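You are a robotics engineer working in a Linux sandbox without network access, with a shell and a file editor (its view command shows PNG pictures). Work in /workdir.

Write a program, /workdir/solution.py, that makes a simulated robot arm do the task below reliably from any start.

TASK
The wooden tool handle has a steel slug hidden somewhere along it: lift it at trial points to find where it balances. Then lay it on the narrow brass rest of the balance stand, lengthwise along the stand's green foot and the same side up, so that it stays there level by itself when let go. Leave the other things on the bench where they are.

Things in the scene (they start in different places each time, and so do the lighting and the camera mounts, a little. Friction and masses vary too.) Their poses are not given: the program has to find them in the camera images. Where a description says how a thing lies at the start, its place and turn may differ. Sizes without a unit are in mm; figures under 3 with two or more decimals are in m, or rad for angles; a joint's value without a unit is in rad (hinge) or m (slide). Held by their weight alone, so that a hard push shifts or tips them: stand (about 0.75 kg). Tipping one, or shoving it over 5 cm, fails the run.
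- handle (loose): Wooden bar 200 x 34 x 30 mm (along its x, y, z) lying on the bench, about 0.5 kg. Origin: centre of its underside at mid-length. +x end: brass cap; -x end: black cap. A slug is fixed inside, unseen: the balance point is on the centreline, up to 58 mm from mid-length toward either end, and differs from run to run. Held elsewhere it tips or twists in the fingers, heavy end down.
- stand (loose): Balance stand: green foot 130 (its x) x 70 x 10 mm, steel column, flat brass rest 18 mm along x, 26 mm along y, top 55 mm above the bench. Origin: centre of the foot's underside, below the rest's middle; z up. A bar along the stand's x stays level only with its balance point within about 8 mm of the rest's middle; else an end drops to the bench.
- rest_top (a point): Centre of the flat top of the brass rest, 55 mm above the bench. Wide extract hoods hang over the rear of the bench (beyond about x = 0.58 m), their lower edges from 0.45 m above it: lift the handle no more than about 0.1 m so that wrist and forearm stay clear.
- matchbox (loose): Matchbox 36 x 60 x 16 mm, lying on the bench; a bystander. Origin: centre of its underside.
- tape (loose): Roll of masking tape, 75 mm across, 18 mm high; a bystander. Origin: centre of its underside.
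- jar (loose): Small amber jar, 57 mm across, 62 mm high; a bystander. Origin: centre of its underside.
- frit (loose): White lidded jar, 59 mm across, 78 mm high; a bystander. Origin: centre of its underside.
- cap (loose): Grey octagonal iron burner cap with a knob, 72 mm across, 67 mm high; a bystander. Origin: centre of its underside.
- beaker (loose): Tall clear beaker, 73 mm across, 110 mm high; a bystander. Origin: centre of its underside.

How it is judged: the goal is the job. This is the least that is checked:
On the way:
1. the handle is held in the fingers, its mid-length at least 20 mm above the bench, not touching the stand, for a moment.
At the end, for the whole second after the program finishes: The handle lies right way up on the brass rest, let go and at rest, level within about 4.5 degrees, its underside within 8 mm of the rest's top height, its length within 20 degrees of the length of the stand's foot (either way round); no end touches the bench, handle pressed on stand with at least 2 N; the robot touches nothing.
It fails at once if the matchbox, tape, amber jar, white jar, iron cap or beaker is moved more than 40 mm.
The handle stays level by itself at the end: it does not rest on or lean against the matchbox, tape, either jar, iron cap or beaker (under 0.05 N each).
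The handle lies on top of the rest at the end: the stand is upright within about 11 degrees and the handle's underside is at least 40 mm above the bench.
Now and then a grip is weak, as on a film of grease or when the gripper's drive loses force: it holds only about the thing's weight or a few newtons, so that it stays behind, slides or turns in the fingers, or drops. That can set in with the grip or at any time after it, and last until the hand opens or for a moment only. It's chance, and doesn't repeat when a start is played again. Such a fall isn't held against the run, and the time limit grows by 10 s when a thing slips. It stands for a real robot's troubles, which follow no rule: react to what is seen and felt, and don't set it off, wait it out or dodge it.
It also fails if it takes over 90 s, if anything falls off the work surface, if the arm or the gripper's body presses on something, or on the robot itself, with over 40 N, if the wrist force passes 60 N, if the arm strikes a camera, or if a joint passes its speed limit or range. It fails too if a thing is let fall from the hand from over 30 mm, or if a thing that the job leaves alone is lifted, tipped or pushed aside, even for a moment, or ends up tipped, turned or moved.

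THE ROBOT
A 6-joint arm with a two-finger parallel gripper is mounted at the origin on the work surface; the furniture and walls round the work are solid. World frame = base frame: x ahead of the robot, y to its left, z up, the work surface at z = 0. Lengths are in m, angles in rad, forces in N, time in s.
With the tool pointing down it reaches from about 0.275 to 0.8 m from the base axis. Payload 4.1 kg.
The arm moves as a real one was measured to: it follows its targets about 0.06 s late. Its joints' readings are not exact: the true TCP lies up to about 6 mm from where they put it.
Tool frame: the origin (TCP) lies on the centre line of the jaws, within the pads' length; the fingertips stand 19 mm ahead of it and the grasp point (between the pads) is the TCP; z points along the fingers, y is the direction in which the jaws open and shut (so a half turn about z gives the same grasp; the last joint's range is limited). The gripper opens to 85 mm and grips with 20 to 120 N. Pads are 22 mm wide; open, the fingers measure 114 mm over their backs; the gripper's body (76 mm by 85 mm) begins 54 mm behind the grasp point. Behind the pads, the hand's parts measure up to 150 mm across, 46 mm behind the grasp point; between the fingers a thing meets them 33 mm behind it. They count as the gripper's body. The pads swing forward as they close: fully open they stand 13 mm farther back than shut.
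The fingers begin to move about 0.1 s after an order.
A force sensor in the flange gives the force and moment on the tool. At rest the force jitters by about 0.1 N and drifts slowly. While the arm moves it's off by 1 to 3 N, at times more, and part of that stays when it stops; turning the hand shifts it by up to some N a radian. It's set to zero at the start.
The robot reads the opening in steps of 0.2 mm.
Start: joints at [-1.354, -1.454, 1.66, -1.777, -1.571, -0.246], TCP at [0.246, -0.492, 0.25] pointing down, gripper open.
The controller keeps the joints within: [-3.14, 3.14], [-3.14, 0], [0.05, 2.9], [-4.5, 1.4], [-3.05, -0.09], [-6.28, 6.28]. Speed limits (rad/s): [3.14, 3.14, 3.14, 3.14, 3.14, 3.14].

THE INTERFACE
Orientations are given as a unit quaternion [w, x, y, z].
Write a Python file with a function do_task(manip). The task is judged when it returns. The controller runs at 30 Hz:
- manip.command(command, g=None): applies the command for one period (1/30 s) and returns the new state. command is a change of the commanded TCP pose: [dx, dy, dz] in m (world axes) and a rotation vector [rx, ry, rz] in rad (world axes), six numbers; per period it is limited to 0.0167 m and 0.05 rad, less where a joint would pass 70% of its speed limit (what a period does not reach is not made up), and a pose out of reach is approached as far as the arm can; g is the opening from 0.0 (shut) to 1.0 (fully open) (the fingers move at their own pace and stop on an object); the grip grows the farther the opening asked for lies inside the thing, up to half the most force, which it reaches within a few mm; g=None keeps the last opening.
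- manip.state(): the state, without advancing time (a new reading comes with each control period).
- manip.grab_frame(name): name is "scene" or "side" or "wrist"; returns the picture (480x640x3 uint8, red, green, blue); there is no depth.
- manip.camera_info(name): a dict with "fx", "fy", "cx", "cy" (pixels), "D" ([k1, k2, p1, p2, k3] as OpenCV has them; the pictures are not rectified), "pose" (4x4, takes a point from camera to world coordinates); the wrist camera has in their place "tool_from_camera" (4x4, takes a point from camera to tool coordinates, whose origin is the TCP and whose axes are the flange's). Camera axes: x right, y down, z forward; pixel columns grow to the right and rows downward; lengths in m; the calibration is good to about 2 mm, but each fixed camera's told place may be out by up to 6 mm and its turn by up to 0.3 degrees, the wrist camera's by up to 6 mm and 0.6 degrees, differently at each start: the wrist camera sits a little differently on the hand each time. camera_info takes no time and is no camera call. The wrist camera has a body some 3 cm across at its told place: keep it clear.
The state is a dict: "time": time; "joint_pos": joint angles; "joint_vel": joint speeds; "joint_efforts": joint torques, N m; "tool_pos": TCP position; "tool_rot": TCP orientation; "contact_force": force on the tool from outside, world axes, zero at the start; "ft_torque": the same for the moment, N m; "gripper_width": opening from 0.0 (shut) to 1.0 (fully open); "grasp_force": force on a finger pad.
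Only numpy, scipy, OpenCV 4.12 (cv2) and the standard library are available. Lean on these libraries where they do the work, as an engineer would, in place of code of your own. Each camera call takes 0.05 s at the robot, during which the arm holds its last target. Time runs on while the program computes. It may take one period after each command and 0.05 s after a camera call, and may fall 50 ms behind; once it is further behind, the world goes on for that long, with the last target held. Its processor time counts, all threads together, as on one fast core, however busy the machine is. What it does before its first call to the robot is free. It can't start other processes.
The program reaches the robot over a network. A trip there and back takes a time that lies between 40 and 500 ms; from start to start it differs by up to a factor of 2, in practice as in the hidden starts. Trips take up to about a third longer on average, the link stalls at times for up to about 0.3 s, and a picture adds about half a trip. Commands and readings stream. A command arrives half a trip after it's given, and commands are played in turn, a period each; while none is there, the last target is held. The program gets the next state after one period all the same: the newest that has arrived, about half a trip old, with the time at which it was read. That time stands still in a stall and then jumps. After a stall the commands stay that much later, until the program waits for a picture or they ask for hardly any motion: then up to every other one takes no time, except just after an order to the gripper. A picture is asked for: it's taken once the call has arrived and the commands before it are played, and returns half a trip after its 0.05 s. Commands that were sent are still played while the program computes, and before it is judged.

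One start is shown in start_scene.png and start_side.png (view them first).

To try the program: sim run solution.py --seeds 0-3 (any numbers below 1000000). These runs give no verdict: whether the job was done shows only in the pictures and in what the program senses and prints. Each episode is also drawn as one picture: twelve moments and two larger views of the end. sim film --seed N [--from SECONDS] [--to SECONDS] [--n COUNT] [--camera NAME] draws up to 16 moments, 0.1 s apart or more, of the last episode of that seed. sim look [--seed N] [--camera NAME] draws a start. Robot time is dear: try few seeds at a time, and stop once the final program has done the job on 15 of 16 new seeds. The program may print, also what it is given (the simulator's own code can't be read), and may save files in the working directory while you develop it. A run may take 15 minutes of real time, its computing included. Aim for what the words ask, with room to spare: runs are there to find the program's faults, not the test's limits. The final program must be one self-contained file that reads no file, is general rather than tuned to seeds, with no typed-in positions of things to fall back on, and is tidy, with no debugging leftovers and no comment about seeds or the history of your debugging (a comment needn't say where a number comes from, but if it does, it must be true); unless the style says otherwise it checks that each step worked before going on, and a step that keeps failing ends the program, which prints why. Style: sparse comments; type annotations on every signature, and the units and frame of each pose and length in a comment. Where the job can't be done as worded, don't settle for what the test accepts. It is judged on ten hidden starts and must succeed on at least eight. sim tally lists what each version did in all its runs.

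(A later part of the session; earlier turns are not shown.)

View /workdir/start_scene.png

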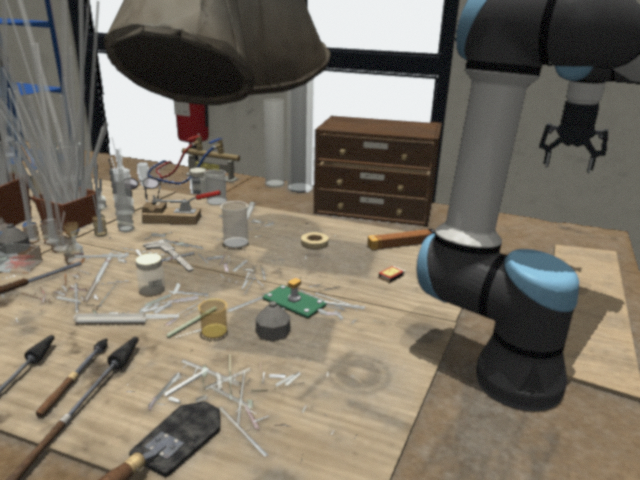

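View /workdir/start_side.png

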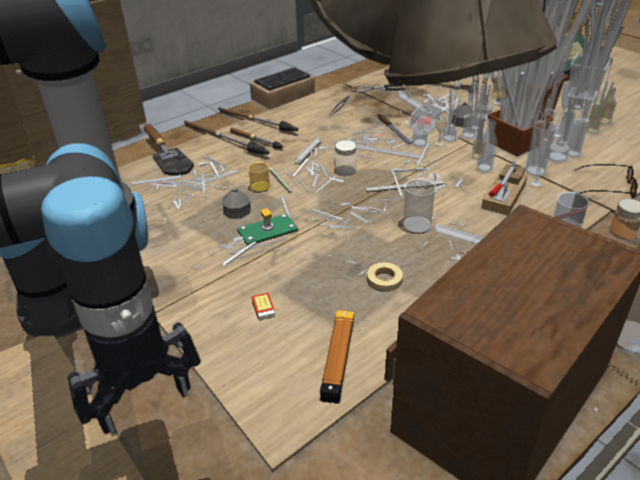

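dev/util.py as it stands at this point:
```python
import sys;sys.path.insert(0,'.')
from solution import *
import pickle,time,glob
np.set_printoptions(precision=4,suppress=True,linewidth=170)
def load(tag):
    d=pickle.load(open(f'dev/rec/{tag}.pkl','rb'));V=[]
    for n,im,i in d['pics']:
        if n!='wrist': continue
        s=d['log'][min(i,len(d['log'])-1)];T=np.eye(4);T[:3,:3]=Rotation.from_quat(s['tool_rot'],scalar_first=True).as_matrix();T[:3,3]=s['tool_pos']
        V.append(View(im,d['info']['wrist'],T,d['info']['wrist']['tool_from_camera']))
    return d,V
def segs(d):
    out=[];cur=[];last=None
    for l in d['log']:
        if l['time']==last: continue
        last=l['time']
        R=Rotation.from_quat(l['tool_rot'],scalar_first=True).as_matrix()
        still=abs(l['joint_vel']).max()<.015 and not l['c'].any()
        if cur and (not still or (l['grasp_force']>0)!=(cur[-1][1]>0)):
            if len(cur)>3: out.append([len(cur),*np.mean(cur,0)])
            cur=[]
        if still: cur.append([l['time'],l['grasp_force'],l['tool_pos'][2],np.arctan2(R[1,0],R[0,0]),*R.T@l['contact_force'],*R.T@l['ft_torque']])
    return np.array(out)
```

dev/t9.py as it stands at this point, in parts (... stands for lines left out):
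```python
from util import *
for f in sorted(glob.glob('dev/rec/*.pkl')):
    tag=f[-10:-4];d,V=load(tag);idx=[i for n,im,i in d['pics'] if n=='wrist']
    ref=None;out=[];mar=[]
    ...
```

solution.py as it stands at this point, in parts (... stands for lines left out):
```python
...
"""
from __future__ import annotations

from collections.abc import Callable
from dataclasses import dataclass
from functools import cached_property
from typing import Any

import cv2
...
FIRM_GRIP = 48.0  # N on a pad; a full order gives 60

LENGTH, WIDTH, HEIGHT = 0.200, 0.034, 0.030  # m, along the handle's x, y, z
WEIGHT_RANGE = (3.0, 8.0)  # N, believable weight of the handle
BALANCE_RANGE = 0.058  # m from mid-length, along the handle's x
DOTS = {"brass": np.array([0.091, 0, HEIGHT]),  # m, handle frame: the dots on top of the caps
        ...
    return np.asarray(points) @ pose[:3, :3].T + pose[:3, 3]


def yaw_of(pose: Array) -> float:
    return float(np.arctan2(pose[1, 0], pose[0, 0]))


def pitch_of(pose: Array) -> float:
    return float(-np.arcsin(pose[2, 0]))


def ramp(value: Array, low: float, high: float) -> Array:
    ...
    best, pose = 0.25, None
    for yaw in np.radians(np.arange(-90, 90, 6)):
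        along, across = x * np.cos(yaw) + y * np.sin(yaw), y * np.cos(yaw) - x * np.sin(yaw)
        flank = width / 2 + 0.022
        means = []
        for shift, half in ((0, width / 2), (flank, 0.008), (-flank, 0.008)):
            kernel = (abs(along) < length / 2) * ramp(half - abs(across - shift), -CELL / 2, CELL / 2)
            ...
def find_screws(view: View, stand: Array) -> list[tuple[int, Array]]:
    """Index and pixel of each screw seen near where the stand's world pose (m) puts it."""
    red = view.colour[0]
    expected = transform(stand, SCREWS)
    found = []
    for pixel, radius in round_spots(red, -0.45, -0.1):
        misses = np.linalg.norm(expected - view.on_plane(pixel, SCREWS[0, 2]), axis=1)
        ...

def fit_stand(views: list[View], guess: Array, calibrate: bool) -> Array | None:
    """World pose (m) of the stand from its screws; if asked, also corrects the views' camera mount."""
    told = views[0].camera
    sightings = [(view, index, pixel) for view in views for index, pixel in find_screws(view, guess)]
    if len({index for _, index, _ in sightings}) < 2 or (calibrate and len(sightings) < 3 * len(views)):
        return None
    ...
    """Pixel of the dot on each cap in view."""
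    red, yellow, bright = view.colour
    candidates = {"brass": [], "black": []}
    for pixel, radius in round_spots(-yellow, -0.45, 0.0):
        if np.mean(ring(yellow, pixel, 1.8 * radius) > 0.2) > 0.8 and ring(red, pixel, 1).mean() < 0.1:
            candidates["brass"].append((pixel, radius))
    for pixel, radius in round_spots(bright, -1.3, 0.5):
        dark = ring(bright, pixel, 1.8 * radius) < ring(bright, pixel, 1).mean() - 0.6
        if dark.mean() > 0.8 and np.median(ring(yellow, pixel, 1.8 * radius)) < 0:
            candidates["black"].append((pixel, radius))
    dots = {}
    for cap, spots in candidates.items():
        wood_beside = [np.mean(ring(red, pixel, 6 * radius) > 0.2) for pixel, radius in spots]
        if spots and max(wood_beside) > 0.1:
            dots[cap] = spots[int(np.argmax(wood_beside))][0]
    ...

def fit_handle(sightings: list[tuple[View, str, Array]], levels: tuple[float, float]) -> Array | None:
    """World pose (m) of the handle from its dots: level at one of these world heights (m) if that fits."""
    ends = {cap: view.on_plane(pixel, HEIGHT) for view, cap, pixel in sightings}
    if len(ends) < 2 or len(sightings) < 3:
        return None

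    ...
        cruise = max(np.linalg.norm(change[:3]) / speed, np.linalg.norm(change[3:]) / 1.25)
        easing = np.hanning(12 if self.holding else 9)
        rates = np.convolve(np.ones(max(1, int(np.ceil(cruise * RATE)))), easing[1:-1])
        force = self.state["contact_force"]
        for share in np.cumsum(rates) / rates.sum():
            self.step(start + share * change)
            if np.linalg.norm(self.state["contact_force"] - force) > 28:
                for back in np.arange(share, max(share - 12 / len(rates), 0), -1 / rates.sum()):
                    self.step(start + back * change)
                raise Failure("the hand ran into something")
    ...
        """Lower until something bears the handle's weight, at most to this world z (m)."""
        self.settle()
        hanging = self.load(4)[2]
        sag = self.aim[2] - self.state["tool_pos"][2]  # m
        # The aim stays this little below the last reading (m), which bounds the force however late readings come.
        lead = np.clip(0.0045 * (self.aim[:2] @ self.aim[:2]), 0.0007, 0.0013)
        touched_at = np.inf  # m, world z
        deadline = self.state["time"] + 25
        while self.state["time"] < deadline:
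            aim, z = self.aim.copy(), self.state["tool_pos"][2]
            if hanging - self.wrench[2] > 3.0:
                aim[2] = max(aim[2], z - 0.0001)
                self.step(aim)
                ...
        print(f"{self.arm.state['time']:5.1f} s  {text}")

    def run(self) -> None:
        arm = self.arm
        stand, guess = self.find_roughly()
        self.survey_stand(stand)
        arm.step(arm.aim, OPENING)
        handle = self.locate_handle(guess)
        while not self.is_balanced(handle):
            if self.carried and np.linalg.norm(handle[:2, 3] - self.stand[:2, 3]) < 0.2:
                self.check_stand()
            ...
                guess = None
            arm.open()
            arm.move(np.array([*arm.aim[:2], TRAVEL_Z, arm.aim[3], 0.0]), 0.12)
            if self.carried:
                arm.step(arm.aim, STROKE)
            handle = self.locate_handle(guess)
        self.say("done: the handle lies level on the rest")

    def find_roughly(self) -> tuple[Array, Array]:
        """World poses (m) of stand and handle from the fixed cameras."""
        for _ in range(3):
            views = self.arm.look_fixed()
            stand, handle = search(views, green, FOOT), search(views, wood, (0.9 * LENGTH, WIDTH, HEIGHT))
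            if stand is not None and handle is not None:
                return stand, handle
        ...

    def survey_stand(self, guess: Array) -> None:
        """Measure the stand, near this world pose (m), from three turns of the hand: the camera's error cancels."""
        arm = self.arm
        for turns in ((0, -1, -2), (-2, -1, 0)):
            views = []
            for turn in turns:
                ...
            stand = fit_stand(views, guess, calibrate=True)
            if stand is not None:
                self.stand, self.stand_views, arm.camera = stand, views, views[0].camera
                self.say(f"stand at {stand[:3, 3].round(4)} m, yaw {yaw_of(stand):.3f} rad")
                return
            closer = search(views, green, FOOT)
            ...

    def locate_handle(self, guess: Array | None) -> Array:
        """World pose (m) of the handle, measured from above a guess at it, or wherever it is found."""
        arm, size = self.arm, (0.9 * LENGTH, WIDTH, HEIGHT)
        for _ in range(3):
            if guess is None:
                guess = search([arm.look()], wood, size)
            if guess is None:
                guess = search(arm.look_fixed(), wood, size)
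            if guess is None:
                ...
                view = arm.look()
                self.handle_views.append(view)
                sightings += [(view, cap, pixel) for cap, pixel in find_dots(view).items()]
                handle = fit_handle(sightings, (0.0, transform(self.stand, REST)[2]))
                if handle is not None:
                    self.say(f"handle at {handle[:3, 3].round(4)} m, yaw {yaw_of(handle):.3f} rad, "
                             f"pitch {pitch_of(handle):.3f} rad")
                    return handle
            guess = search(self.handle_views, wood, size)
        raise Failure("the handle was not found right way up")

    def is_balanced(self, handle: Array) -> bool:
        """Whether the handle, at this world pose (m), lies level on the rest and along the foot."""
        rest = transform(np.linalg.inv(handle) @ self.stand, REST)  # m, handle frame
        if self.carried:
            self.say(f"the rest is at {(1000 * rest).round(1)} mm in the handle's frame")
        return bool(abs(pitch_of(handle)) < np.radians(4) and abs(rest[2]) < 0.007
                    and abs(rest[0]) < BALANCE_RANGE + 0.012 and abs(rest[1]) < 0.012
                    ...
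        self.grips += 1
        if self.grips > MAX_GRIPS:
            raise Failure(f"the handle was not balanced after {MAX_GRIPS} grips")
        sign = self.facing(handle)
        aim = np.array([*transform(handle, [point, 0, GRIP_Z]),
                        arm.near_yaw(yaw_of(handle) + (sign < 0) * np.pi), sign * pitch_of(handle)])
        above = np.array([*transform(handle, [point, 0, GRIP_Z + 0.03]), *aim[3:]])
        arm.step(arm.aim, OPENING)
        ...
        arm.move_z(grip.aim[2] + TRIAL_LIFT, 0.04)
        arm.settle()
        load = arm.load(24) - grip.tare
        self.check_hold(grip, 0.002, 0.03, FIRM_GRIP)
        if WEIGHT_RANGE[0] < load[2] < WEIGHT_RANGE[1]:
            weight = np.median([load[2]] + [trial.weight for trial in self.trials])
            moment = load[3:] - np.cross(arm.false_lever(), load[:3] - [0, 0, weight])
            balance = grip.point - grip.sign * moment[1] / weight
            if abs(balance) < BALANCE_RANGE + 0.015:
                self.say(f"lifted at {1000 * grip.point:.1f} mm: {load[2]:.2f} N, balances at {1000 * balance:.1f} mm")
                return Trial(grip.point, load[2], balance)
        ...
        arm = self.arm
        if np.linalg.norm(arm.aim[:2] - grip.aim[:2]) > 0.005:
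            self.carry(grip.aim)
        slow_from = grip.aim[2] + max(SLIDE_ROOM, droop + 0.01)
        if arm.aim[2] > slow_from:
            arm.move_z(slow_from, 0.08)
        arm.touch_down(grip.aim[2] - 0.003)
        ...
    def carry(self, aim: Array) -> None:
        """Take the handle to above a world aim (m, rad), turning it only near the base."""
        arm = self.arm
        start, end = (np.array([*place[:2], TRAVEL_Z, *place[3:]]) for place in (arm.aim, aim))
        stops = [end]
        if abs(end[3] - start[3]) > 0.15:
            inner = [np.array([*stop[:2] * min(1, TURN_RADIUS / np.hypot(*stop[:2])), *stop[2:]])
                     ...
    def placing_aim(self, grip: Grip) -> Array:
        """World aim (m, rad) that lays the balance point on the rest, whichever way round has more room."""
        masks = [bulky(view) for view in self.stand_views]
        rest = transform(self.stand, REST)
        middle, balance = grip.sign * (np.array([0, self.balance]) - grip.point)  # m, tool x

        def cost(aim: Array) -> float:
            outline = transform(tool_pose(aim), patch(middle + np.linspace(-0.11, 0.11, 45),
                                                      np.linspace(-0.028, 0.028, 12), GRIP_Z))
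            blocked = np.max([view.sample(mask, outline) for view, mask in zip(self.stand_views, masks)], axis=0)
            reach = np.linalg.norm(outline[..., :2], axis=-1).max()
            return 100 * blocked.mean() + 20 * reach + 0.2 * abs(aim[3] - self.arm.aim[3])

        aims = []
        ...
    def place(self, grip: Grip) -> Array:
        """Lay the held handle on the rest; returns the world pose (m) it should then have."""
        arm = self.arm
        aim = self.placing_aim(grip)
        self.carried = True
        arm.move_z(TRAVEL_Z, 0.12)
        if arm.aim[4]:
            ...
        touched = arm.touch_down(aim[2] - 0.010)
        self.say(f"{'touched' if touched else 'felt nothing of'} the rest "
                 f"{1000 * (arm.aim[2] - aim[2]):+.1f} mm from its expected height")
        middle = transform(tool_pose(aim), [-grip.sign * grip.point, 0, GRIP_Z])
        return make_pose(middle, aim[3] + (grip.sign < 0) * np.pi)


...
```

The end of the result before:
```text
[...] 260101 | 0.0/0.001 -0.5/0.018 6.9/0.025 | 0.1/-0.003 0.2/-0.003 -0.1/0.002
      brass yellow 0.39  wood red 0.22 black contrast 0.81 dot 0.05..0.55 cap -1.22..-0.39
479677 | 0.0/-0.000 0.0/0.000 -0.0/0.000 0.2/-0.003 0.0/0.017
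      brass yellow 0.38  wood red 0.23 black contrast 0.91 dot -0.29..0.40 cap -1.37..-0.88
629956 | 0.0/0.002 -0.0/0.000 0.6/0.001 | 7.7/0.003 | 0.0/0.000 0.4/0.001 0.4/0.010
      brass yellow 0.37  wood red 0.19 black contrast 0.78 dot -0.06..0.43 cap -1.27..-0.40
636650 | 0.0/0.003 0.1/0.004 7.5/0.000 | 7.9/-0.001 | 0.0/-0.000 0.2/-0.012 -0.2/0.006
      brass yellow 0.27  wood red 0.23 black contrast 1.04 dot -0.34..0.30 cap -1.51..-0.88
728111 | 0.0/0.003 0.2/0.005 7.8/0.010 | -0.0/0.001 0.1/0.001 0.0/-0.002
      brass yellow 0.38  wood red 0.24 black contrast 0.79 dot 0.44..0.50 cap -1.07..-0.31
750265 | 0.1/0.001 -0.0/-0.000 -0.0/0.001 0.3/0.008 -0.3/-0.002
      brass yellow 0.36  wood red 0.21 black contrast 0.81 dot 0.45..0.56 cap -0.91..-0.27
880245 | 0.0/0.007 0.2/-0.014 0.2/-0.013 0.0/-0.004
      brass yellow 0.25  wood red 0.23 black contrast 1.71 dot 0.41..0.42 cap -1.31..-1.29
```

```bash
cd /workdir; python3 - <<'E'
s=open('solution.py').read()
def rep(a,b):
    global s
    assert s.count(a)==1,(s.count(a),a)
    s=s.replace(a,b)
rep("1.8 * radius) > 0.2) > 0.8","1.8 * radius) > 0.14) > 0.8")
rep("round_spots(-yellow, -0.45, 0.0)","round_spots(-yellow, -0.4, 0.05)")
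rep("round_spots(bright, -1.3, 0.5)","round_spots(bright, -1.3, 0.7)")
rep(".mean() - 0.6\n",".mean() - 0.4\n")
rep("1.8 * radius)) < 0:","1.8 * radius)) < -0.06:")
rep("6 * radius) > 0.2)","6 * radius) > 0.11)")
rep("self.check_hold(grip, 0.002, 0.03, FIRM_GRIP)","self.check_hold(grip, 0.002, 0.035, FIRM_GRIP)")
rep('''        if self.carried:
            self.say(f"the rest is at {(1000 * rest).round(1)} mm in the handle's frame")
''','')
rep('''        self.say("done: the handle lies level on the rest")
''','''        rest = transform(np.linalg.inv(handle) @ self.stand, REST)  # m, handle frame
        self.say(f"done: the handle lies level, the rest's middle {1000 * rest[0]:.1f} mm from mid-length")
''')
open('solution.py','w').write(s)
E
cat > dev/t10.py <<'E'
from util import *
for f in sorted(glob.glob('dev/rec/*.pkl')):
    tag=f[-10:-4];d,V=load(tag);o=[];ys=[]
    for v in V:
        if v.mount[2,3]<.12: continue
        D=find_dots(v);o.append(''.join(c[1] for c in D) or '-')
        if 'black' in D: ys.append(np.median(ring(v.colour[1],D['black'],9)))
    print(tag,' '.join(o),'cap yellow max %.2f'%max(ys))
E
python3 dev/t10.py
cat solution.py dev/rec_tail.py > dev/r2.py; cat >> dev/r2.py <<'E'
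_pa=Job.placing_aim
def _off(self,grip):
    a=_pa(self,grip)
    if not self.carried:
        a[:2]+=0.015*np.array([np.cos(a[3]),np.sin(a[3])])*(1 if self.stand[1,3]>0 else -1)
    return a
Job.placing_aim=_off
E
sim run dev/r2.py --seeds 100,101
```

```text
028736 - - - r rl l rl r rl l rl r rl l rl r rl l cap yellow max -0.11
034852 l - - r rl l l r l l cap yellow max -0.12
089373 l - l r rl l l r l l cap yellow max -0.15
182805 - - - rl rl r r l rl r cap yellow max 0.21
260101 - r - r rl l r rl l l r l l cap yellow max -0.12
479677 - - - rl rl l l r l l cap yellow max -0.12
629956 l - l r rl rl r rl rl r rl l l r l l cap yellow max -0.07
636650 - - - rl rl rl rl rl rl rl rl r r - rl cap yellow max -0.08
728111 - - - r rl rl r rl l l r l l cap yellow max -0.14
750265 - - - r rl l l r rl l cap yellow max -0.17
880245 - - - rl rl rl r rl cap yellow max -0.18
seed 100: ran (71.26 s, 1.28 s of it while the program computed)
  peaks (forces smoothed over 0.04 s; joint_speed as a share of its limit): {'wrist_N': 8.1, 'joint_speed': 0.39}
  printed:
    tag 028736
      8.2 s  stand at [0.4565 0.19   0.0006] m, yaw 0.341 rad
     11.5 s  handle at [ 0.424  -0.2077 -0.0021] m, yaw -0.133 rad, pitch 0.000 rad
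     17.1 s  lifted at 0.0 mm: 5.86 N, balances at -33.1 mm
     25.4 s  lifted at -33.1 mm: 6.14 N, balances at -33.9 mm
     38.3 s  touched the rest -2.3 mm from its expected height
     50.0 s  handle at [0.5916 0.2374 0.0049] m, yaw -2.800 rad, pitch -0.069 rad
     51.1 s  the stand has moved 1.2 mm
     57.8 s  lifted at -33.8 mm: 6.10 N, balances at -35.3 mm
     67.1 s  touched the rest +0.9 mm from its expected height
     69.8 s  handle at [0.4241 0.1785 0.0534] m, yaw -2.802 rad, pitch 0.000 rad
     69.8 s  done: the handle lies level, the rest's middle -34.5 mm from mid-length
seed 101: ran (58.02 s, 0.98 s of it while the program computed)
  peaks (forces smoothed over 0.04 s; joint_speed as a share of its limit): {'wrist_N': 9.77, 'joint_speed': 0.47}
  printed:
    tag 034852
      6.6 s  stand at [ 0.4676 -0.1866  0.0014] m, yaw -0.084 rad
      9.8 s  handle at [ 0.5846  0.1584 -0.0013] m, yaw -0.494 rad, pitch 0.000 rad
     14.9 s  lifted at 0.0 mm: 6.16 N, balances at -32.1 mm
     22.4 s  lifted at -32.1 mm: 5.57 N, balances at -33.8 mm
     35.3 s  touched the rest -2.6 mm from its expected height
     39.0 s  handle at [ 0.3347 -0.174   0.007 ] m, yaw 3.055 rad, pitch 0.075 rad
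     39.8 s  the stand has moved 1.1 mm
     54.1 s  touched the rest +0.9 mm from its expected height
     56.6 s  handle at [ 0.435  -0.1838  0.0538] m, yaw 3.059 rad, pitch -0.000 rad
     56.6 s  done: the handle lies level, the rest's middle -32.8 mm from mid-length
seed 100 drawn, picture: /workdir/pics/film_17_100.png
seed 101 drawn, picture: /workdir/pics/film_17_101.png
2 run
```

View /workdir/pics/film_17_100.png

```bash
cd /workdir; cat > dev/t11.py <<'E'
from util import *
o=[]
for tag in sys.argv[1:]:
    d,V=load(tag)
    for k,v in enumerate(V):
        if v.mount[2,3]<.12: continue
        im=np.ascontiguousarray(v.image[...,::-1])
        for c,p in find_dots(v).items(): cv2.circle(im,p.round().astype(int),16,(255,0,255) if c=='black' else (255,255,0),3)
        cv2.putText(im,f'{tag} {k}',(5,30),0,1,(0,255,255),2);o.append(im)
while len(o)%7:o.append(o[0]*0)
cv2.imwrite('dev/o.png',cv2.resize(np.vstack([np.hstack(o[i:i+7]) for i in range(0,len(o),7)]),None,fx=.42,fy=.42,interpolation=3))
E
python3 dev/t11.py 028736 034852 182805 629956
```

View /workdir/dev/o.png

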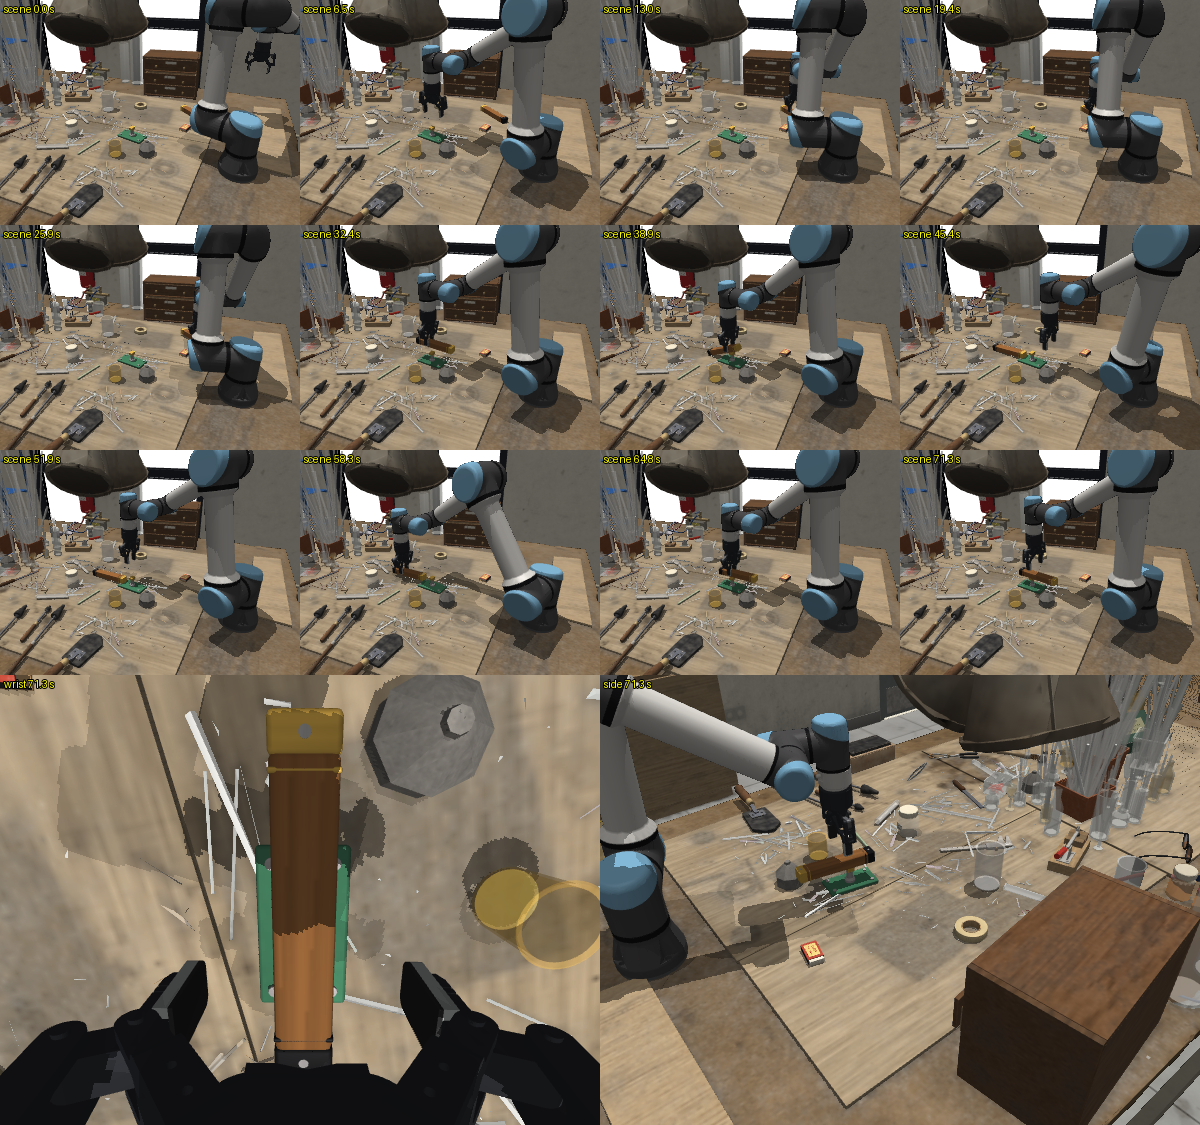

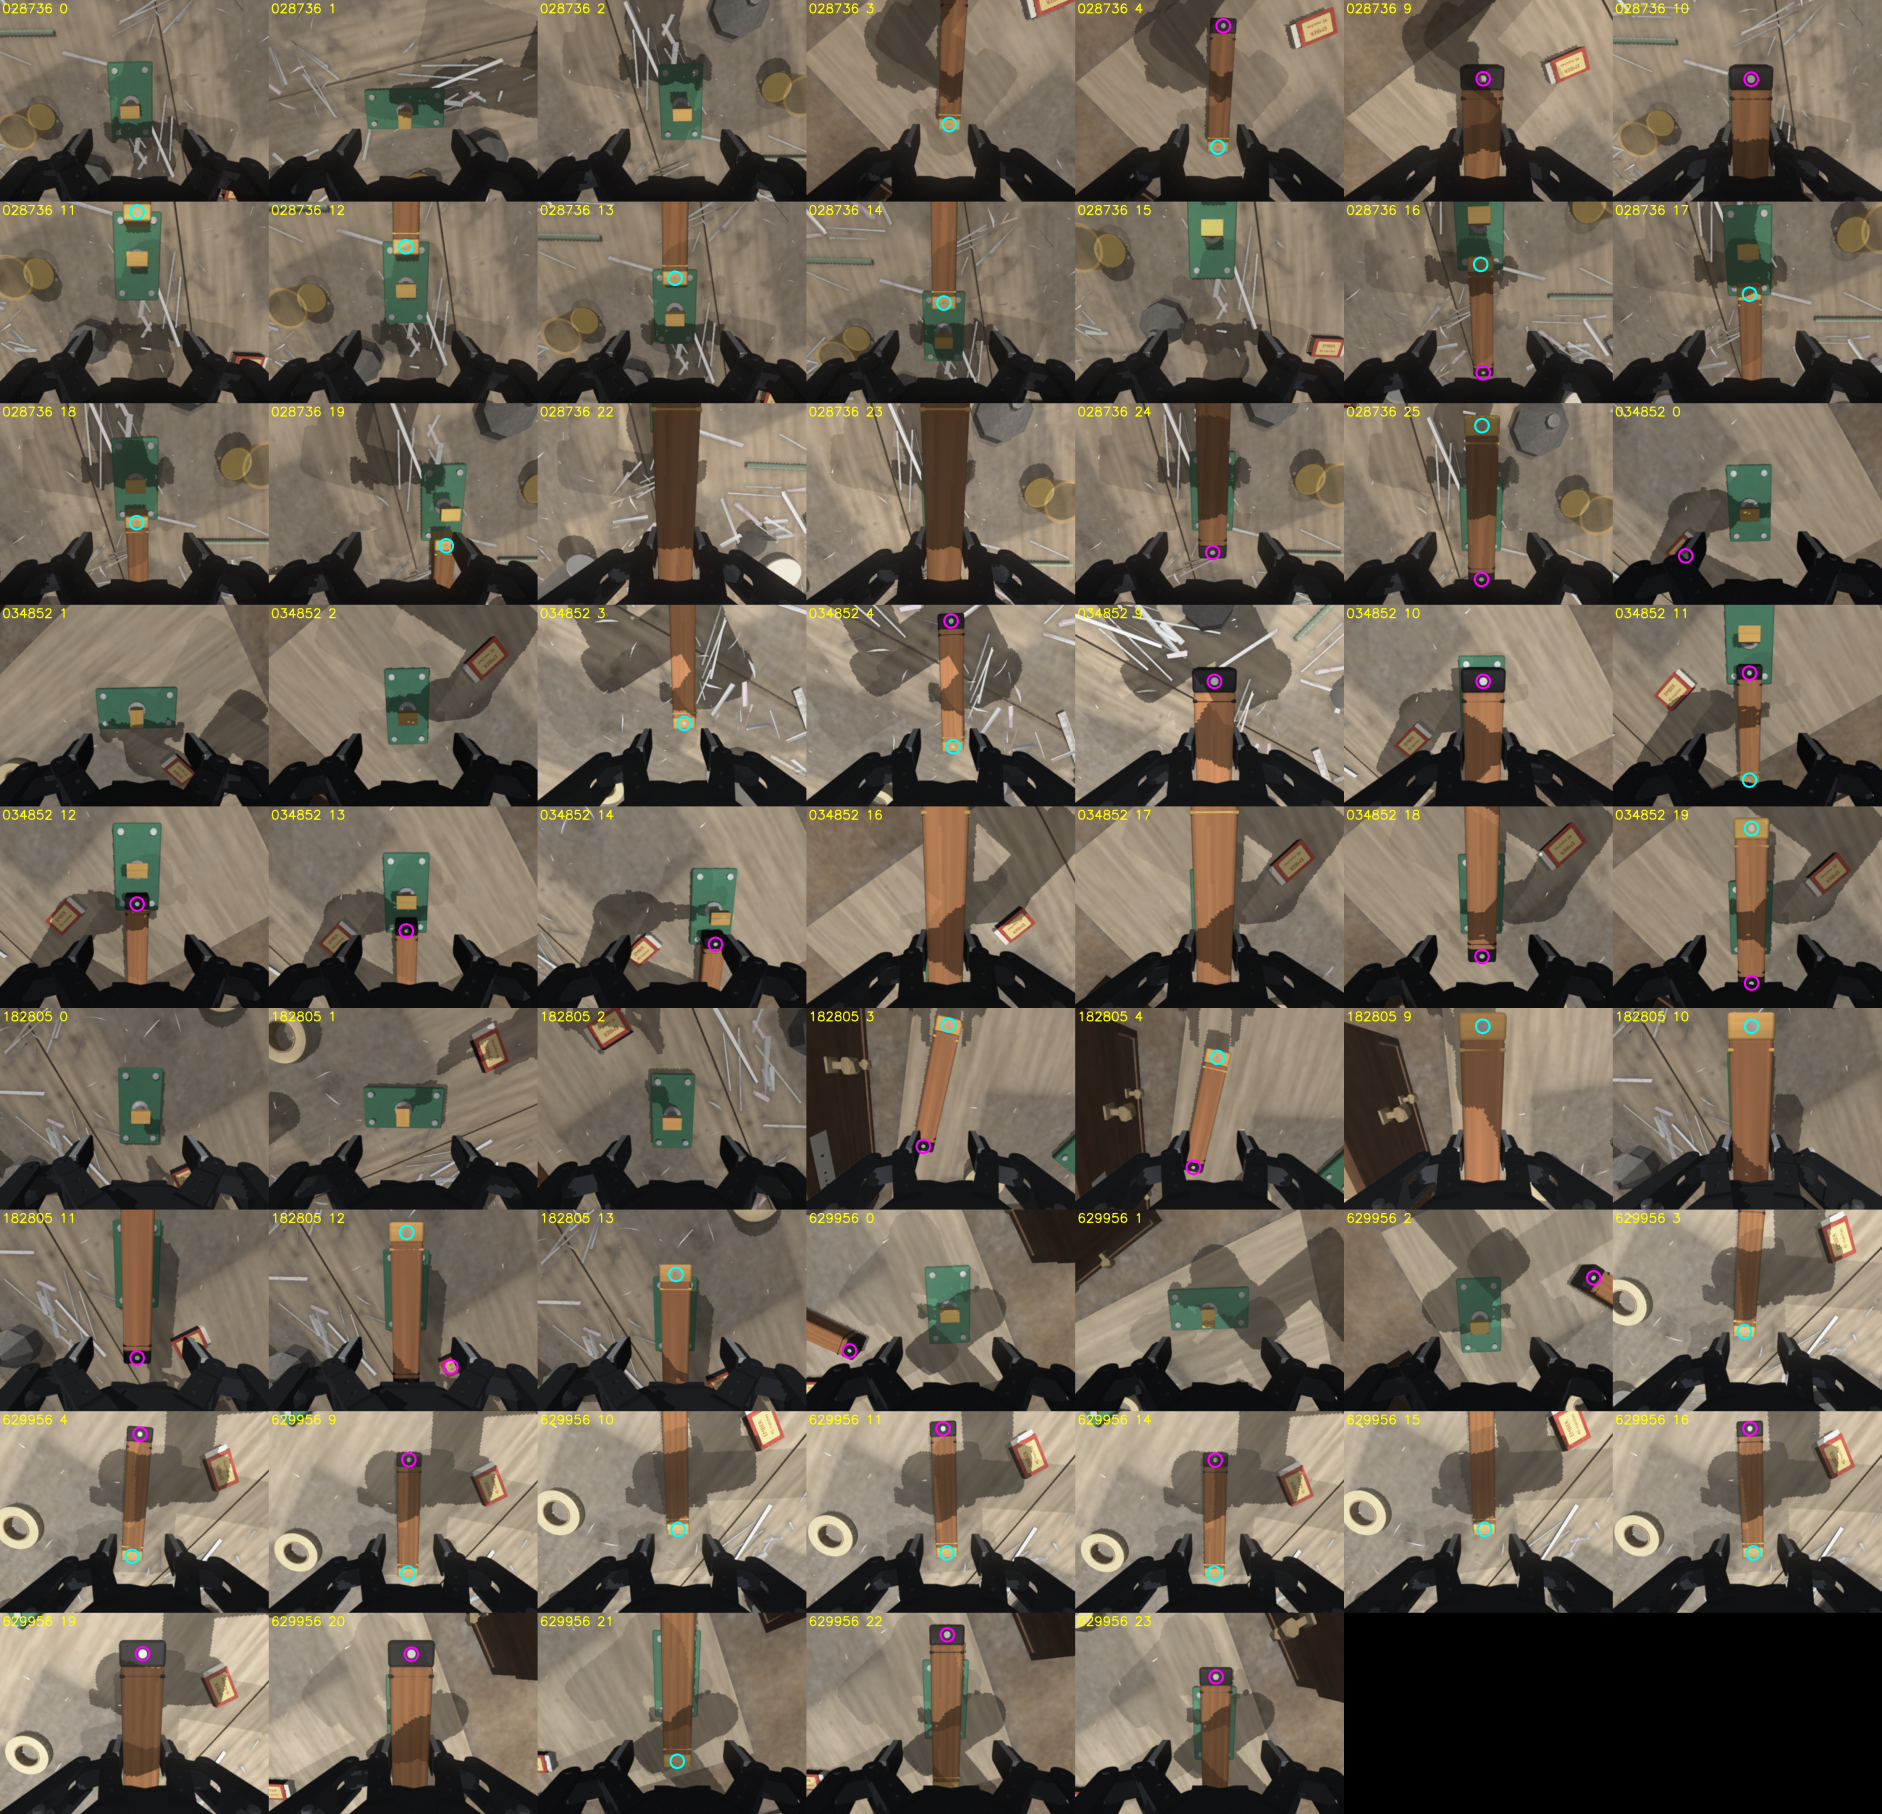

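```bash
cd /workdir; python3 - <<'E'
s=open('solution.py').read()
def rep(a,b):
    global s
    assert s.count(a)==1,(s.count(a),a)
    s=s.replace(a,b)
def between(a,b,new):
    global s
    i=s.index(a);j=s.index(b,i);s=s[:i]+new+s[j:]
rep("from collections.abc import Callable\n","from collections import deque\nfrom collections.abc import Callable\n")
rep("from typing import Any","from itertools import combinations\nfrom typing import Any")
rep("np.mean(ring(red, pixel, 6 * radius) > 0.11)","np.mean(abs(ring(red, pixel, 6 * radius) - 0.3) < 0.19)")
rep("        if dark.mean() > 0.8 and np.median(ring(yellow, pixel, 1.8 * radius)) < -0.06:","        neutral = max(np.median(ring(yellow, pixel, 1.8 * radius)), ring(yellow, pixel, 1).mean()) < -0.04\n        if dark.mean() > 0.8 and neutral:")
rep('''        force = self.state["contact_force"]
        for share''','''        forces = deque([self.wrench[:3]], maxlen=RATE // 2)
        for share''')
rep('''            if np.linalg.norm(self.state["contact_force"] - force) > 28:
''','''            forces.append(self.wrench[:3])
            if np.linalg.norm(forces[-1] - forces[0]) > 22:
''')
rep('''                handle = fit_handle(sightings, (0.0, transform(self.stand, REST)[2]))
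                if handle is not None:
                    self.say(f"handle at {handle[:3, 3].round(4)} m, yaw {yaw_of(handle):.3f} rad, "
                             f"pitch {pitch_of(handle):.3f} rad")
                    return handle
''','''                but_one = combinations(sightings, len(sightings) - 1) if len(sightings) > 4 else ()
                for chosen in (sightings, *but_one):
                    handle = fit_handle(list(chosen), levels)
                    if handle is not None:
                        self.say(f"handle at {describe(handle)}")
                        return handle
''')
rep('''        arm, size = self.arm, (0.9 * LENGTH, WIDTH, HEIGHT)
''','''        arm = self.arm
        levels = (0.0, transform(self.stand, REST)[2])  # m, world z of bench and rest
''')
s=s.replace("wood, size)","wood, SHAFT)").replace("wood, (0.9 * LENGTH, WIDTH, HEIGHT))","wood, SHAFT)")
rep("WEIGHT_RANGE = (3.0","SHAFT = (0.182, WIDTH, HEIGHT)  # m, the same without the black cap\nWEIGHT_RANGE = (3.0")
rep('''self.say(f"stand at {stand[:3, 3].round(4)} m, yaw {yaw_of(stand):.3f} rad")''','''self.say(f"stand at {describe(stand)}")''')
rep("def ramp(",'''def describe(pose: Array) -> str:
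    x, y, z = pose[:3, 3]  # m, world
    return f"({x:.3f}, {y:.3f}, {z:.3f}) m, yaw {yaw_of(pose):.2f} rad, pitch {pitch_of(pose):.2f} rad"


def ramp(''')
rep("def yaw_of(pose: Array) -> float:\n",'def yaw_of(pose: Array) -> float:\n    """Heading (rad) of a pose\'s x axis in its parent frame."""\n')
rep("def pitch_of(pose: Array) -> float:\n",'def pitch_of(pose: Array) -> float:\n    """Dip (rad) of a pose\'s x axis in its parent frame."""\n')
rep("        flank = width / 2 + 0.022\n","        flank = width / 2 + 0.022  # m, bar frame: where bare bench is expected\n")
rep("    expected = transform(stand, SCREWS)\n","    expected = transform(stand, SCREWS)  # m, world\n")
rep("    told = views[0].camera\n","    told = views[0].camera  # m, tool-from-camera pose\n")
rep("for view, cap, pixel in sightings}\n","for view, cap, pixel in sightings}  # m, world\n")
rep("        sign = self.facing(handle)\n        aim =","        sign = self.facing(handle)\n        # World aims (m, rad) at the grip and just clear above it.\n        aim =")
rep("droop + 0.01)\n","droop + 0.01)  # m, world z\n")
rep("for place in (arm.aim, aim))\n","for place in (arm.aim, aim))  # world aims\n")
rep("        rest = transform(self.stand, REST)\n","        rest = transform(self.stand, REST)  # m, world\n")
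rep("            reach = np.linalg.norm(outline[..., :2], axis=-1).max()\n","            reach = np.linalg.norm(outline[..., :2], axis=-1).max()  # m from the base axis\n")
rep("[-grip.sign * grip.point, 0, GRIP_Z])\n","[-grip.sign * grip.point, 0, GRIP_Z])  # m, world\n")
rep('self.state["tool_pos"][2]  # m\n','self.state["tool_pos"][2]  # m, world z\n')
rep('aim, z = self.aim.copy(), self.state["tool_pos"][2]\n','aim, z = self.aim.copy(), self.state["tool_pos"][2]  # m, world\n')
rep("            balance = grip.point - grip.sign * moment[1] / weight\n","            balance = grip.point - grip.sign * moment[1] / weight  # m, handle x\n")
rep("        handle = self.locate_handle(guess)\n        while","        handle = self.locate_handle(guess)  # m, world pose\n        while")
rep("        stand, guess = self.find_roughly()\n","        stand, guess = self.find_roughly()  # m, world poses\n")
rep("        gaps = {}\n","        gaps = {}  # m between the pads, by time\n")
rep("        aim = self.placing_aim(grip)\n","        aim = self.placing_aim(grip)  # m and rad, world\n")
open('solution.py','w').write(s)
E
python3 dev/t10.py; awk 'length>120{print FILENAME": "FNR}' solution.py; cat solution.py | sed -n '290,700p'
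```

```text
028736 - - - r rl l l r r r r - rl r r r - - l rl cap yellow max -0.10
034852 - - - r rl l l rl l l l - - l rl cap yellow max -0.12
089373 l - l r rl l l r l l cap yellow max -0.15
182805 - - - rl rl r r l r r cap yellow max -0.18
260101 - r - r rl l r rl l l r l l cap yellow max -0.12
479677 - - - rl rl l l r l l cap yellow max -0.12
629956 l - l r rl rl r rl rl r rl l l r l l cap yellow max -0.07
636650 - - - rl rl rl rl rl rl rl rl r r l rl cap yellow max -0.06
728111 - - - r rl rl r rl l l r l l cap yellow max -0.14
750265 - - - r rl l l r rl l cap yellow max -0.17
880245 - - - rl rl r r rl cap yellow max -0.18
    if len(ends) < 2 or len(sightings) < 3:
        return None

    def errors(p: Array) -> Array:
        pose = make_pose(p[:3], *p[3:])
        return np.ravel([view.project(transform(pose, DOTS[cap])) - pixel for view, cap, pixel in sightings])

    middle, axis = (ends["brass"] + ends["black"]) / 2, ends["brass"] - ends["black"]
    fit = least_squares(errors, [*middle[:2], 0, np.arctan2(axis[1], axis[0])], x_scale=[0.1, 0.1, 0.1, 1])
    if abs(fit.fun).max() < 1.5 and min(abs(fit.x[2] - z) for z in levels) < 0.008:
        return make_pose(fit.x[:3], fit.x[3])
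    fit = least_squares(errors, [*fit.x, 0], x_scale=[0.1, 0.1, 0.1, 1, 1])
    if len(sightings) > 3 and abs(fit.fun).max() < 2.5 and -0.012 < fit.x[2] < 0.1:
        return make_pose(fit.x[:3], *fit.x[3:])
    return None


def apparent_widths(view: View, xs: Array) -> Array:
    """Width (m) that the gripped handle's top seems to have at each tool x (m); zero where none is seen."""
    step = 0.0002  # m
    ys = np.arange(-0.024, 0.024, step)  # m, tool frame
    red, yellow, _ = view.colour
    rows = view.sample(red + yellow, transform(view.mount, patch(xs, ys, GRIP_Z - HEIGHT)))
    middle = np.median(rows[:, abs(ys) < 0.01], axis=1, keepdims=True)
    return step * (ramp(rows / np.maximum(middle, 0.01), 0.45, 0.65) * (middle > 0.2)).sum(axis=1)


def shift_in_hand(gripped: View, now: View) -> tuple[float, float] | None:
    """How far the handle has slid (m, along tool z) and tipped (rad) in the fingers; None if it is gone."""
    xs = np.arange(-0.034, 0.1, 0.002)  # m, tool frame
    before, after = apparent_widths(gripped, xs), apparent_widths(now, xs)
    seen = (abs(before - WIDTH) < 0.003) & (after > 0.6 * WIDTH)
    if seen.sum() < 10:
        return None
    depth = GRIP_Z - HEIGHT - now.camera[2, 3]  # m, along tool z from the camera to the handle's top
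    slope, slide, *_ = theilslopes(depth * (before[seen] / after[seen] - 1), xs[seen], method="joint")
    return float(slide), float(np.arctan(slope))


class Arm:
    def __init__(self, manip: Any) -> None:
        self.manip = manip
        self.state = manip.state()
        self.aim = np.array([*self.state["tool_pos"], yaw_of(self.pose), 0.0])  # m and rad, world
        self.wrist = manip.camera_info("wrist")
        self.camera = np.array(self.wrist["tool_from_camera"])  # m, tool-from-camera pose
        self.holding = False
        self.false_loads: list[Array] = []  # the sensor's readings at rest with the hand empty

    @property
    def pose(self) -> Array:
        """World-from-tool pose (m) as last read."""
        pose = make_pose(self.state["tool_pos"], 0.0)
        pose[:3, :3] = Rotation.from_quat(self.state["tool_rot"], scalar_first=True).as_matrix()
        return pose

    @property
    def opening(self) -> float:
        """Gap between the pads (m)."""
        return self.state["gripper_width"] * STROKE

    @property
    def wrench(self) -> Array:
        """Force (N) and moment (N m) on the tool, in the tool frame."""
        return np.ravel(np.array([self.state["contact_force"], self.state["ft_torque"]]) @ self.pose[:3, :3])

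    def step(self, aim: Array, opening: float | None = None) -> None:
        """One period toward a world aim (m, rad) and an opening (m)."""
        turn = Rotation.from_matrix(tool_pose(aim)[:3, :3] @ tool_pose(self.aim)[:3, :3].T).as_rotvec()
        self.state = self.manip.command(np.concatenate([aim[:3] - self.aim[:3], turn]),
                                        None if opening is None else opening / STROKE)
        self.aim = np.array(aim)
        if self.holding and self.opening < WIDTH - 0.008:
            self.holding = False
            raise Slip("the handle fell from the fingers")

    def near_yaw(self, yaw: float) -> float:
        """The same world yaw (rad), least far to turn to within the last joint's range."""
        options = [yaw + 2 * np.pi * turns for turns in range(-2, 3)]
        return min((option for option in options if abs(option) < 5.3), key=lambda option: abs(option - self.aim[3]))

    def move(self, aim: Array, speed: float = 0.28) -> None:
        """Go straight to a world aim (m, rad) at up to this speed (m/s)."""
        start, change = self.aim, aim - self.aim
        cruise = max(np.linalg.norm(change[:3]) / speed, np.linalg.norm(change[3:]) / 1.25)
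        easing = np.hanning(12 if self.holding else 9)
        rates = np.convolve(np.ones(max(1, int(np.ceil(cruise * RATE)))), easing[1:-1])
        forces = deque([self.wrench[:3]], maxlen=RATE // 2)
        for share in np.cumsum(rates) / rates.sum():
            self.step(start + share * change)
            forces.append(self.wrench[:3])
            if np.linalg.norm(forces[-1] - forces[0]) > 22:
                for back in np.arange(share, max(share - 12 / len(rates), 0), -1 / rates.sum()):
                    self.step(start + back * change)
                raise Failure("the hand ran into something")

    def move_z(self, z: float, speed: float = 0.15) -> None:
        """Go to world height z (m) at up to this speed (m/s)."""
        self.move(np.array([*self.aim[:2], z, *self.aim[3:]]), speed)

    def settle(self) -> None:
        """Wait until the readings show the arm at rest at its aim."""
        calm = 0
        for tolerance in np.linspace(0.001, 0.004, 3 * RATE):  # m
            self.step(self.aim)
            miss = np.linalg.inv(tool_pose(self.aim)) @ self.pose
            arrived = np.linalg.norm(miss[:3, 3]) < tolerance and Rotation.from_matrix(miss[:3, :3]).magnitude() < 0.01
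            calm = calm + 1 if arrived and abs(self.state["joint_vel"]).max() < 0.015 else 0
            if calm == 2:
                return
        raise Failure("the arm did not reach its target")

    def look(self) -> View:
        self.settle()
        image = self.manip.grab_frame("wrist")
        self.step(self.aim)
        if not self.holding:
            self.false_loads.append(self.wrench)
        return View(image, self.wrist, self.pose, self.camera)

    def look_fixed(self) -> list[View]:
        infos = {name: self.manip.camera_info(name) for name in ("side", "scene")}
        return [View(self.manip.grab_frame(name), info, np.eye(4), np.array(info["pose"]))
                for name, info in infos.items()]

    def load(self, count: int) -> Array:
        """Mean wrench (N and N m, tool frame) over this many fresh readings."""
        readings = {}
        while len(readings) < count:
            self.step(self.aim)
            readings[self.state["time"]] = self.wrench
        return np.mean(list(readings.values()), axis=0)

    def false_lever(self) -> Array:
        """The point (m, tool frame) at which the sensor's false force acts, giving its false moment."""
        rows = [np.cross(np.eye(3), load[:3]).T for load in self.false_loads] + [0.4 * np.eye(3)]
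        moments = [load[3:] for load in self.false_loads] + [np.zeros(3)]
        return np.linalg.lstsq(np.vstack(rows), np.concatenate(moments), rcond=None)[0]

    def close(self) -> None:
        gaps = {}  # m between the pads, by time
        for _ in range(3 * RATE):
            self.step(self.aim, 0.0)
            gaps[self.state["time"]] = self.opening
            recent = list(gaps.values())[-5:]
            if len(recent) == 5 and max(recent) < OPENING - 0.005 and np.ptp(recent) < 0.0005:
                break
        if abs(self.opening - WIDTH) > 0.005:
            raise Slip(f"the fingers stopped at {1000 * self.opening:.0f} mm")
        self.holding = True

    def open(self) -> None:
        """Open gently to OPENING."""
        self.holding = False
        gap = self.opening  # m
        for _ in range(3 * RATE):
            gap = min(gap + 0.002, OPENING)
            self.step(self.aim, gap)
            if self.opening > OPENING - 0.002:
                return
        raise Failure("the fingers did not open")

    def touch_down(self, lowest: float) -> bool:
        """Lower until something bears the handle's weight, at most to this world z (m)."""
        self.settle()
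        hanging = self.load(4)[2]
        sag = self.aim[2] - self.state["tool_pos"][2]  # m, world z
        # The aim stays this little below the last reading (m), which bounds the force however late readings come.
        lead = np.clip(0.0045 * (self.aim[:2] @ self.aim[:2]), 0.0007, 0.0013)
        touched_at = np.inf  # m, world z
        deadline = self.state["time"] + 25
        while self.state["time"] < deadline:
            aim, z = self.aim.copy(), self.state["tool_pos"][2]  # m, world
            if hanging - self.wrench[2] > 3.0:
                aim[2] = max(aim[2], z - 0.0001)
                self.step(aim)
                self.load(9)
                if hanging - self.load(4)[2] > 2.5 or touched_at - z < 0.002:
                    return True
                touched_at = z
            elif z < lowest:
                return False
            else:
                aim[2] = min(aim[2], max(z + sag - lead, aim[2] - 0.0004))
                self.step(aim)
        raise Failure("the handle could not be lowered")


@dataclass
class Grip:
    aim: Array  # m and rad, world: where the handle was gripped
    point: float  # m, handle x of the TCP
    sign: float  # +1 if tool x runs along handle x, else -1
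    view: View  # the handle in the fingers, before it was lifted
    tare: Array  # N and N m, tool frame, before the fingers closed


@dataclass
class Trial:
    point: float  # m, handle x of the TCP
    weight: float  # N
    balance: float  # m, handle x of the balance point by this lift


class Job:
    def __init__(self, manip: Any) -> None:
        self.arm = Arm(manip)
        self.trials: list[Trial] = []
        self.grips = 0
        self.carried = False
        self.stand = np.eye(4)  # m, world pose
        self.stand_views: list[View] = []
        self.handle_views: list[View] = []

    @property
    def balance(self) -> float:
        """Handle x (m) of the balance point; a lift counts the more the nearer to it it was."""
        weights = [1 / (1 + ((trial.balance - trial.point) / 0.015) ** 2) for trial in self.trials]
        return float(np.average([trial.balance for trial in self.trials], weights=weights))

    def say(self, text: str) -> None:
        print(f"{self.arm.state['time']:5.1f} s  {text}")

    def run(self) -> None:
        arm = self.arm
        stand, guess = self.find_roughly()  # m, world poses
        self.survey_stand(stand)
        arm.step(arm.aim, OPENING)
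        handle = self.locate_handle(guess)  # m, world pose
        while not self.is_balanced(handle):
            if self.carried and np.linalg.norm(handle[:2, 3] - self.stand[:2, 3]) < 0.2:
                self.check_stand()
            try:
                guess = self.place(self.pick_at_balance(handle))
            except Slip as slip:
                self.say(f"slip: {slip}")
                guess = None
            arm.open()
            arm.move(np.array([*arm.aim[:2], TRAVEL_Z, arm.aim[3], 0.0]), 0.12)
            if self.carried:
                arm.step(arm.aim, STROKE)
            handle = self.locate_handle(guess)
        rest = transform(np.linalg.inv(handle) @ self.stand, REST)  # m, handle frame
        self.say(f"done: the handle lies level, the rest's middle {1000 * rest[0]:.1f} mm from mid-length")

    def find_roughly(self) -> tuple[Array, Array]:
        """World poses (m) of stand and handle from the fixed cameras."""
        for _ in range(3):
            views = self.arm.look_fixed()
            stand, handle = search(views, green, FOOT), search(views, wood, SHAFT)
            if stand is not None and handle is not None:
                return stand, handle
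        raise Failure(f"the {'stand' if stand is None else 'handle'} was not found")

    def survey_stand(self, guess: Array) -> None:
        """Measure the stand, near this world pose (m), from three turns of the hand: the camera's error cancels."""
        arm = self.arm
        for turns in ((0, -1, -2), (-2, -1, 0)):
            views = []
            for turn in turns:
                arm.move(np.array([*guess[:2, 3], TRAVEL_Z, yaw_of(guess) + turn * np.pi / 2, 0.0]))
                views.append(arm.look())
            stand = fit_stand(views, guess, calibrate=True)
            if stand is not None:
                self.stand, self.stand_views, arm.camera = stand, views, views[0].camera
                self.say(f"stand at {describe(stand)}")
                return
            closer = search(views, green, FOOT)
            guess = guess if closer is None else closer
        raise Failure("the stand could not be measured")

    def check_stand(self) -> None:
        """Measure the stand again, from beside it, in case the handle has knocked it."""
        arm = self.arm
        inward = -np.sign(self.stand[1, 3])
        for offset in (0.06 * inward, -0.03 * inward):  # m, stand y
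            arm.move(np.array([*transform(self.stand, [0, offset, 0])[:2], TRAVEL_Z, arm.aim[3], 0.0]))
            view = arm.look()
            for guess in (self.stand, search([view], green, FOOT)):
                stand = None if guess is None else fit_stand([view], guess, calibrate=False)
                if stand is not None:
                    moved = np.linalg.norm(stand[:2, 3] - self.stand[:2, 3])
                    if moved > 0.002 or abs(stand[:3, 0] @ self.stand[:3, 1]) > 0.05:
                        self.stand = stand
                    self.say(f"the stand has moved {1000 * moved:.1f} mm")
                    return
        raise Failure("the stand could not be measured again")

    def facing(self, handle: Array) -> float:
        """+1 or -1: the way along the handle (world pose, m) that puts the camera on the base's side."""
        return -1.0 if handle[:2, 0] @ handle[:2, 3] > 0 else 1.0

    def locate_handle(self, guess: Array | None) -> Array:
        """World pose (m) of the handle, measured from above a guess at it, or wherever it is found."""
        arm = self.arm
        levels = (0.0, transform(self.stand, REST)[2])  # m, world z of bench and rest
        for _ in range(3):
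            if guess is None:
                guess = search([arm.look()], wood, SHAFT)
            if guess is None:
                guess = search(arm.look_fixed(), wood, SHAFT)
            if guess is None:
                continue
            on_stand = guess[2, 3] > REST[2] / 2
            sign = np.sign(guess[:3, 0] @ arm.pose[:3, 0]) if on_stand else self.facing(guess)
            yaw = arm.near_yaw(yaw_of(guess) + (sign < 0) * np.pi)
            self.handle_views, sightings = [], []
            for offset in (-0.055, -0.015, 0.025, 0.06, -0.09):  # m, along tool x from mid-length
                arm.move(np.array([*transform(guess, [sign * offset, 0, 0])[:2], TRAVEL_Z, yaw, 0.0]))
                view = arm.look()
                self.handle_views.append(view)
                sightings += [(view, cap, pixel) for cap, pixel in find_dots(view).items()]
                but_one = combinations(sightings, len(sightings) - 1) if len(sightings) > 4 else ()
                for chosen in (sightings, *but_one):
                    handle = fit_handle(list(chosen), levels)
                    if handle is not None:
                        self.say(f"handle at {describe(handle)}")
                        return handle
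            guess = search(self.handle_views, wood, SHAFT)
        raise Failure("the handle was not found right way up")

    def is_balanced(self, handle: Array) -> bool:
        """Whether the handle, at this world pose (m), lies level on the rest and along the foot."""
        rest = transform(np.linalg.inv(handle) @ self.stand, REST)  # m, handle frame
        return bool(abs(pitch_of(handle)) < np.radians(4) and abs(rest[2]) < 0.007
                    and abs(rest[0]) < BALANCE_RANGE + 0.012 and abs(rest[1]) < 0.012
                    and abs(handle[:3, 0] @ self.stand[:3, 0]) > np.cos(np.radians(12)))

    def free_point(self, handle: Array, wanted: float) -> float:
        """Handle x (m) nearest the wanted one with room for the hand beside the handle (world pose, m)."""
        xs = np.arange(-0.09, 0.091, 0.002)  # m, handle frame, as are the zones
        finger_ys, knuckle_ys = (np.concatenate([ys, -ys])
                                 for ys in (np.arange(0.023, 0.044, 0.002), np.arange(0.05, 0.08, 0.003)))
        finger_zone = patch(xs, finger_ys, 0.016)
        knuckle_zone = np.hstack([patch(xs, knuckle_ys, z) for z in np.arange(0.08, 0.16, 0.008)])
        blocked = sum(np.minimum(occupied(self.handle_views, feature, transform(handle, zone)).mean(axis=1), 0.2)
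                      for feature, zone in ((coloured, finger_zone), (knobs, knuckle_zone)))
        points = np.clip(wanted + 0.003 * np.arange(-22, 23), -0.068, 0.068)
        return float(min(points, key=lambda point: blocked[abs(xs - point) < 0.021].sum() + abs(point - wanted)))

    def grip(self, handle: Array, point: float) -> Grip:
        """Grip the handle (world pose, m) at this handle x (m)."""
        arm = self.arm
        self.grips += 1
        if self.grips > MAX_GRIPS:
            raise Failure(f"the handle was not balanced after {MAX_GRIPS} grips")
        sign = self.facing(handle)
        # World aims (m, rad) at the grip and just clear above it.
        aim = np.array([*transform(handle, [point, 0, GRIP_Z]),
                        arm.near_yaw(yaw_of(handle) + (sign < 0) * np.pi), sign * pitch_of(handle)])
        above = np.array([*transform(handle, [point, 0, GRIP_Z + 0.03]), *aim[3:]])
        arm.step(arm.aim, OPENING)
        arm.move(np.array([*above[:2], arm.aim[2], *aim[3:]]), 0.15)
        arm.move(above, 0.15)
        arm.move(aim, 0.08)
        arm.settle()
        tare = arm.load(22)
        arm.false_loads.append(tare)
        arm.close()
        return Grip(aim, point, sign, arm.look(), tare)

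    def pick_at_balance(self, handle: Array) -> Grip:
        """Lift the handle (world pose, m) at trial points until two lifts agree; keep hold of it."""
        if abs(pitch_of(handle)) > np.radians(4):
            if not self.trials or abs(pitch_of(handle)) > np.radians(40):
                raise Failure("the handle leans and cannot be picked up")
            return self.grip(handle, self.free_point(handle, self.balance))
        handle = make_pose(handle[:3, 3], yaw_of(handle))
        while True:
            grip = self.grip(handle, self.free_point(handle, self.balance if self.trials else 0.0))
            trial = self.trial_lift(grip)
            agreeing = [earlier for earlier in self.trials if abs(earlier.balance - trial.balance) < 0.005]
            self.trials = (agreeing or self.trials) + [trial]
            if agreeing:
                return grip
            self.put_back(grip, 0.0)
            self.arm.move_z(grip.aim[2] + 0.03)

    def trial_lift(self, grip: Grip) -> Trial:
        """Lift the handle just clear and read its balance point from the moment on the wrist."""
        arm = self.arm
        arm.move_z(grip.aim[2] + TRIAL_LIFT, 0.04)
        arm.settle()
        load = arm.load(24) - grip.tare
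        self.check_hold(grip, 0.002, 0.035, FIRM_GRIP)
        if WEIGHT_RANGE[0] < load[2] < WEIGHT_RANGE[1]:
            weight = np.median([load[2]] + [trial.weight for trial in self.trials])
            moment = load[3:] - np.cross(arm.false_lever(), load[:3] - [0, 0, weight])
            balance = grip.point - grip.sign * moment[1] / weight  # m, handle x
            if abs(balance) < BALANCE_RANGE + 0.015:
                self.say(f"lifted at {1000 * grip.point:.1f} mm: {load[2]:.2f} N, balances at {1000 * balance:.1f} mm")
                return Trial(grip.point, load[2], balance)
        self.put_back(grip, 0.0)
        raise Slip(f"the lift gave {load[2]:.1f} N and {load[4]:.2f} N m")

    def check_hold(self, grip: Grip, max_slide: float, max_tip: float, min_force: float) -> None:
        """Put the handle back if it has slid (m, tool z) or tipped (rad) too far, or the grip (N) has weakened."""
        arm = self.arm
        shift = shift_in_hand(grip.view, arm.look())
        if shift is None:
            if arm.load(6)[2] - grip.tare[2] > WEIGHT_RANGE[0] / 2:
                self.put_back(grip, TRAVEL_Z)
            raise Slip("the handle is not seen in the fingers")
        slide, tip = shift
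        force = arm.state["grasp_force"]
        if slide > max_slide or abs(tip) > max_tip or force < min_force:
            self.put_back(grip, slide + (LENGTH / 2 + abs(grip.point)) * np.sin(abs(tip)))
            raise Slip(f"the handle slid {1000 * slide:.1f} mm and tipped {tip:.2f} rad in a grip of {force:.0f} N")

    def put_back(self, grip: Grip, droop: float) -> None:
        """Lay the handle down where it was gripped; its lowest point hangs this much (m, world z) too low."""
```

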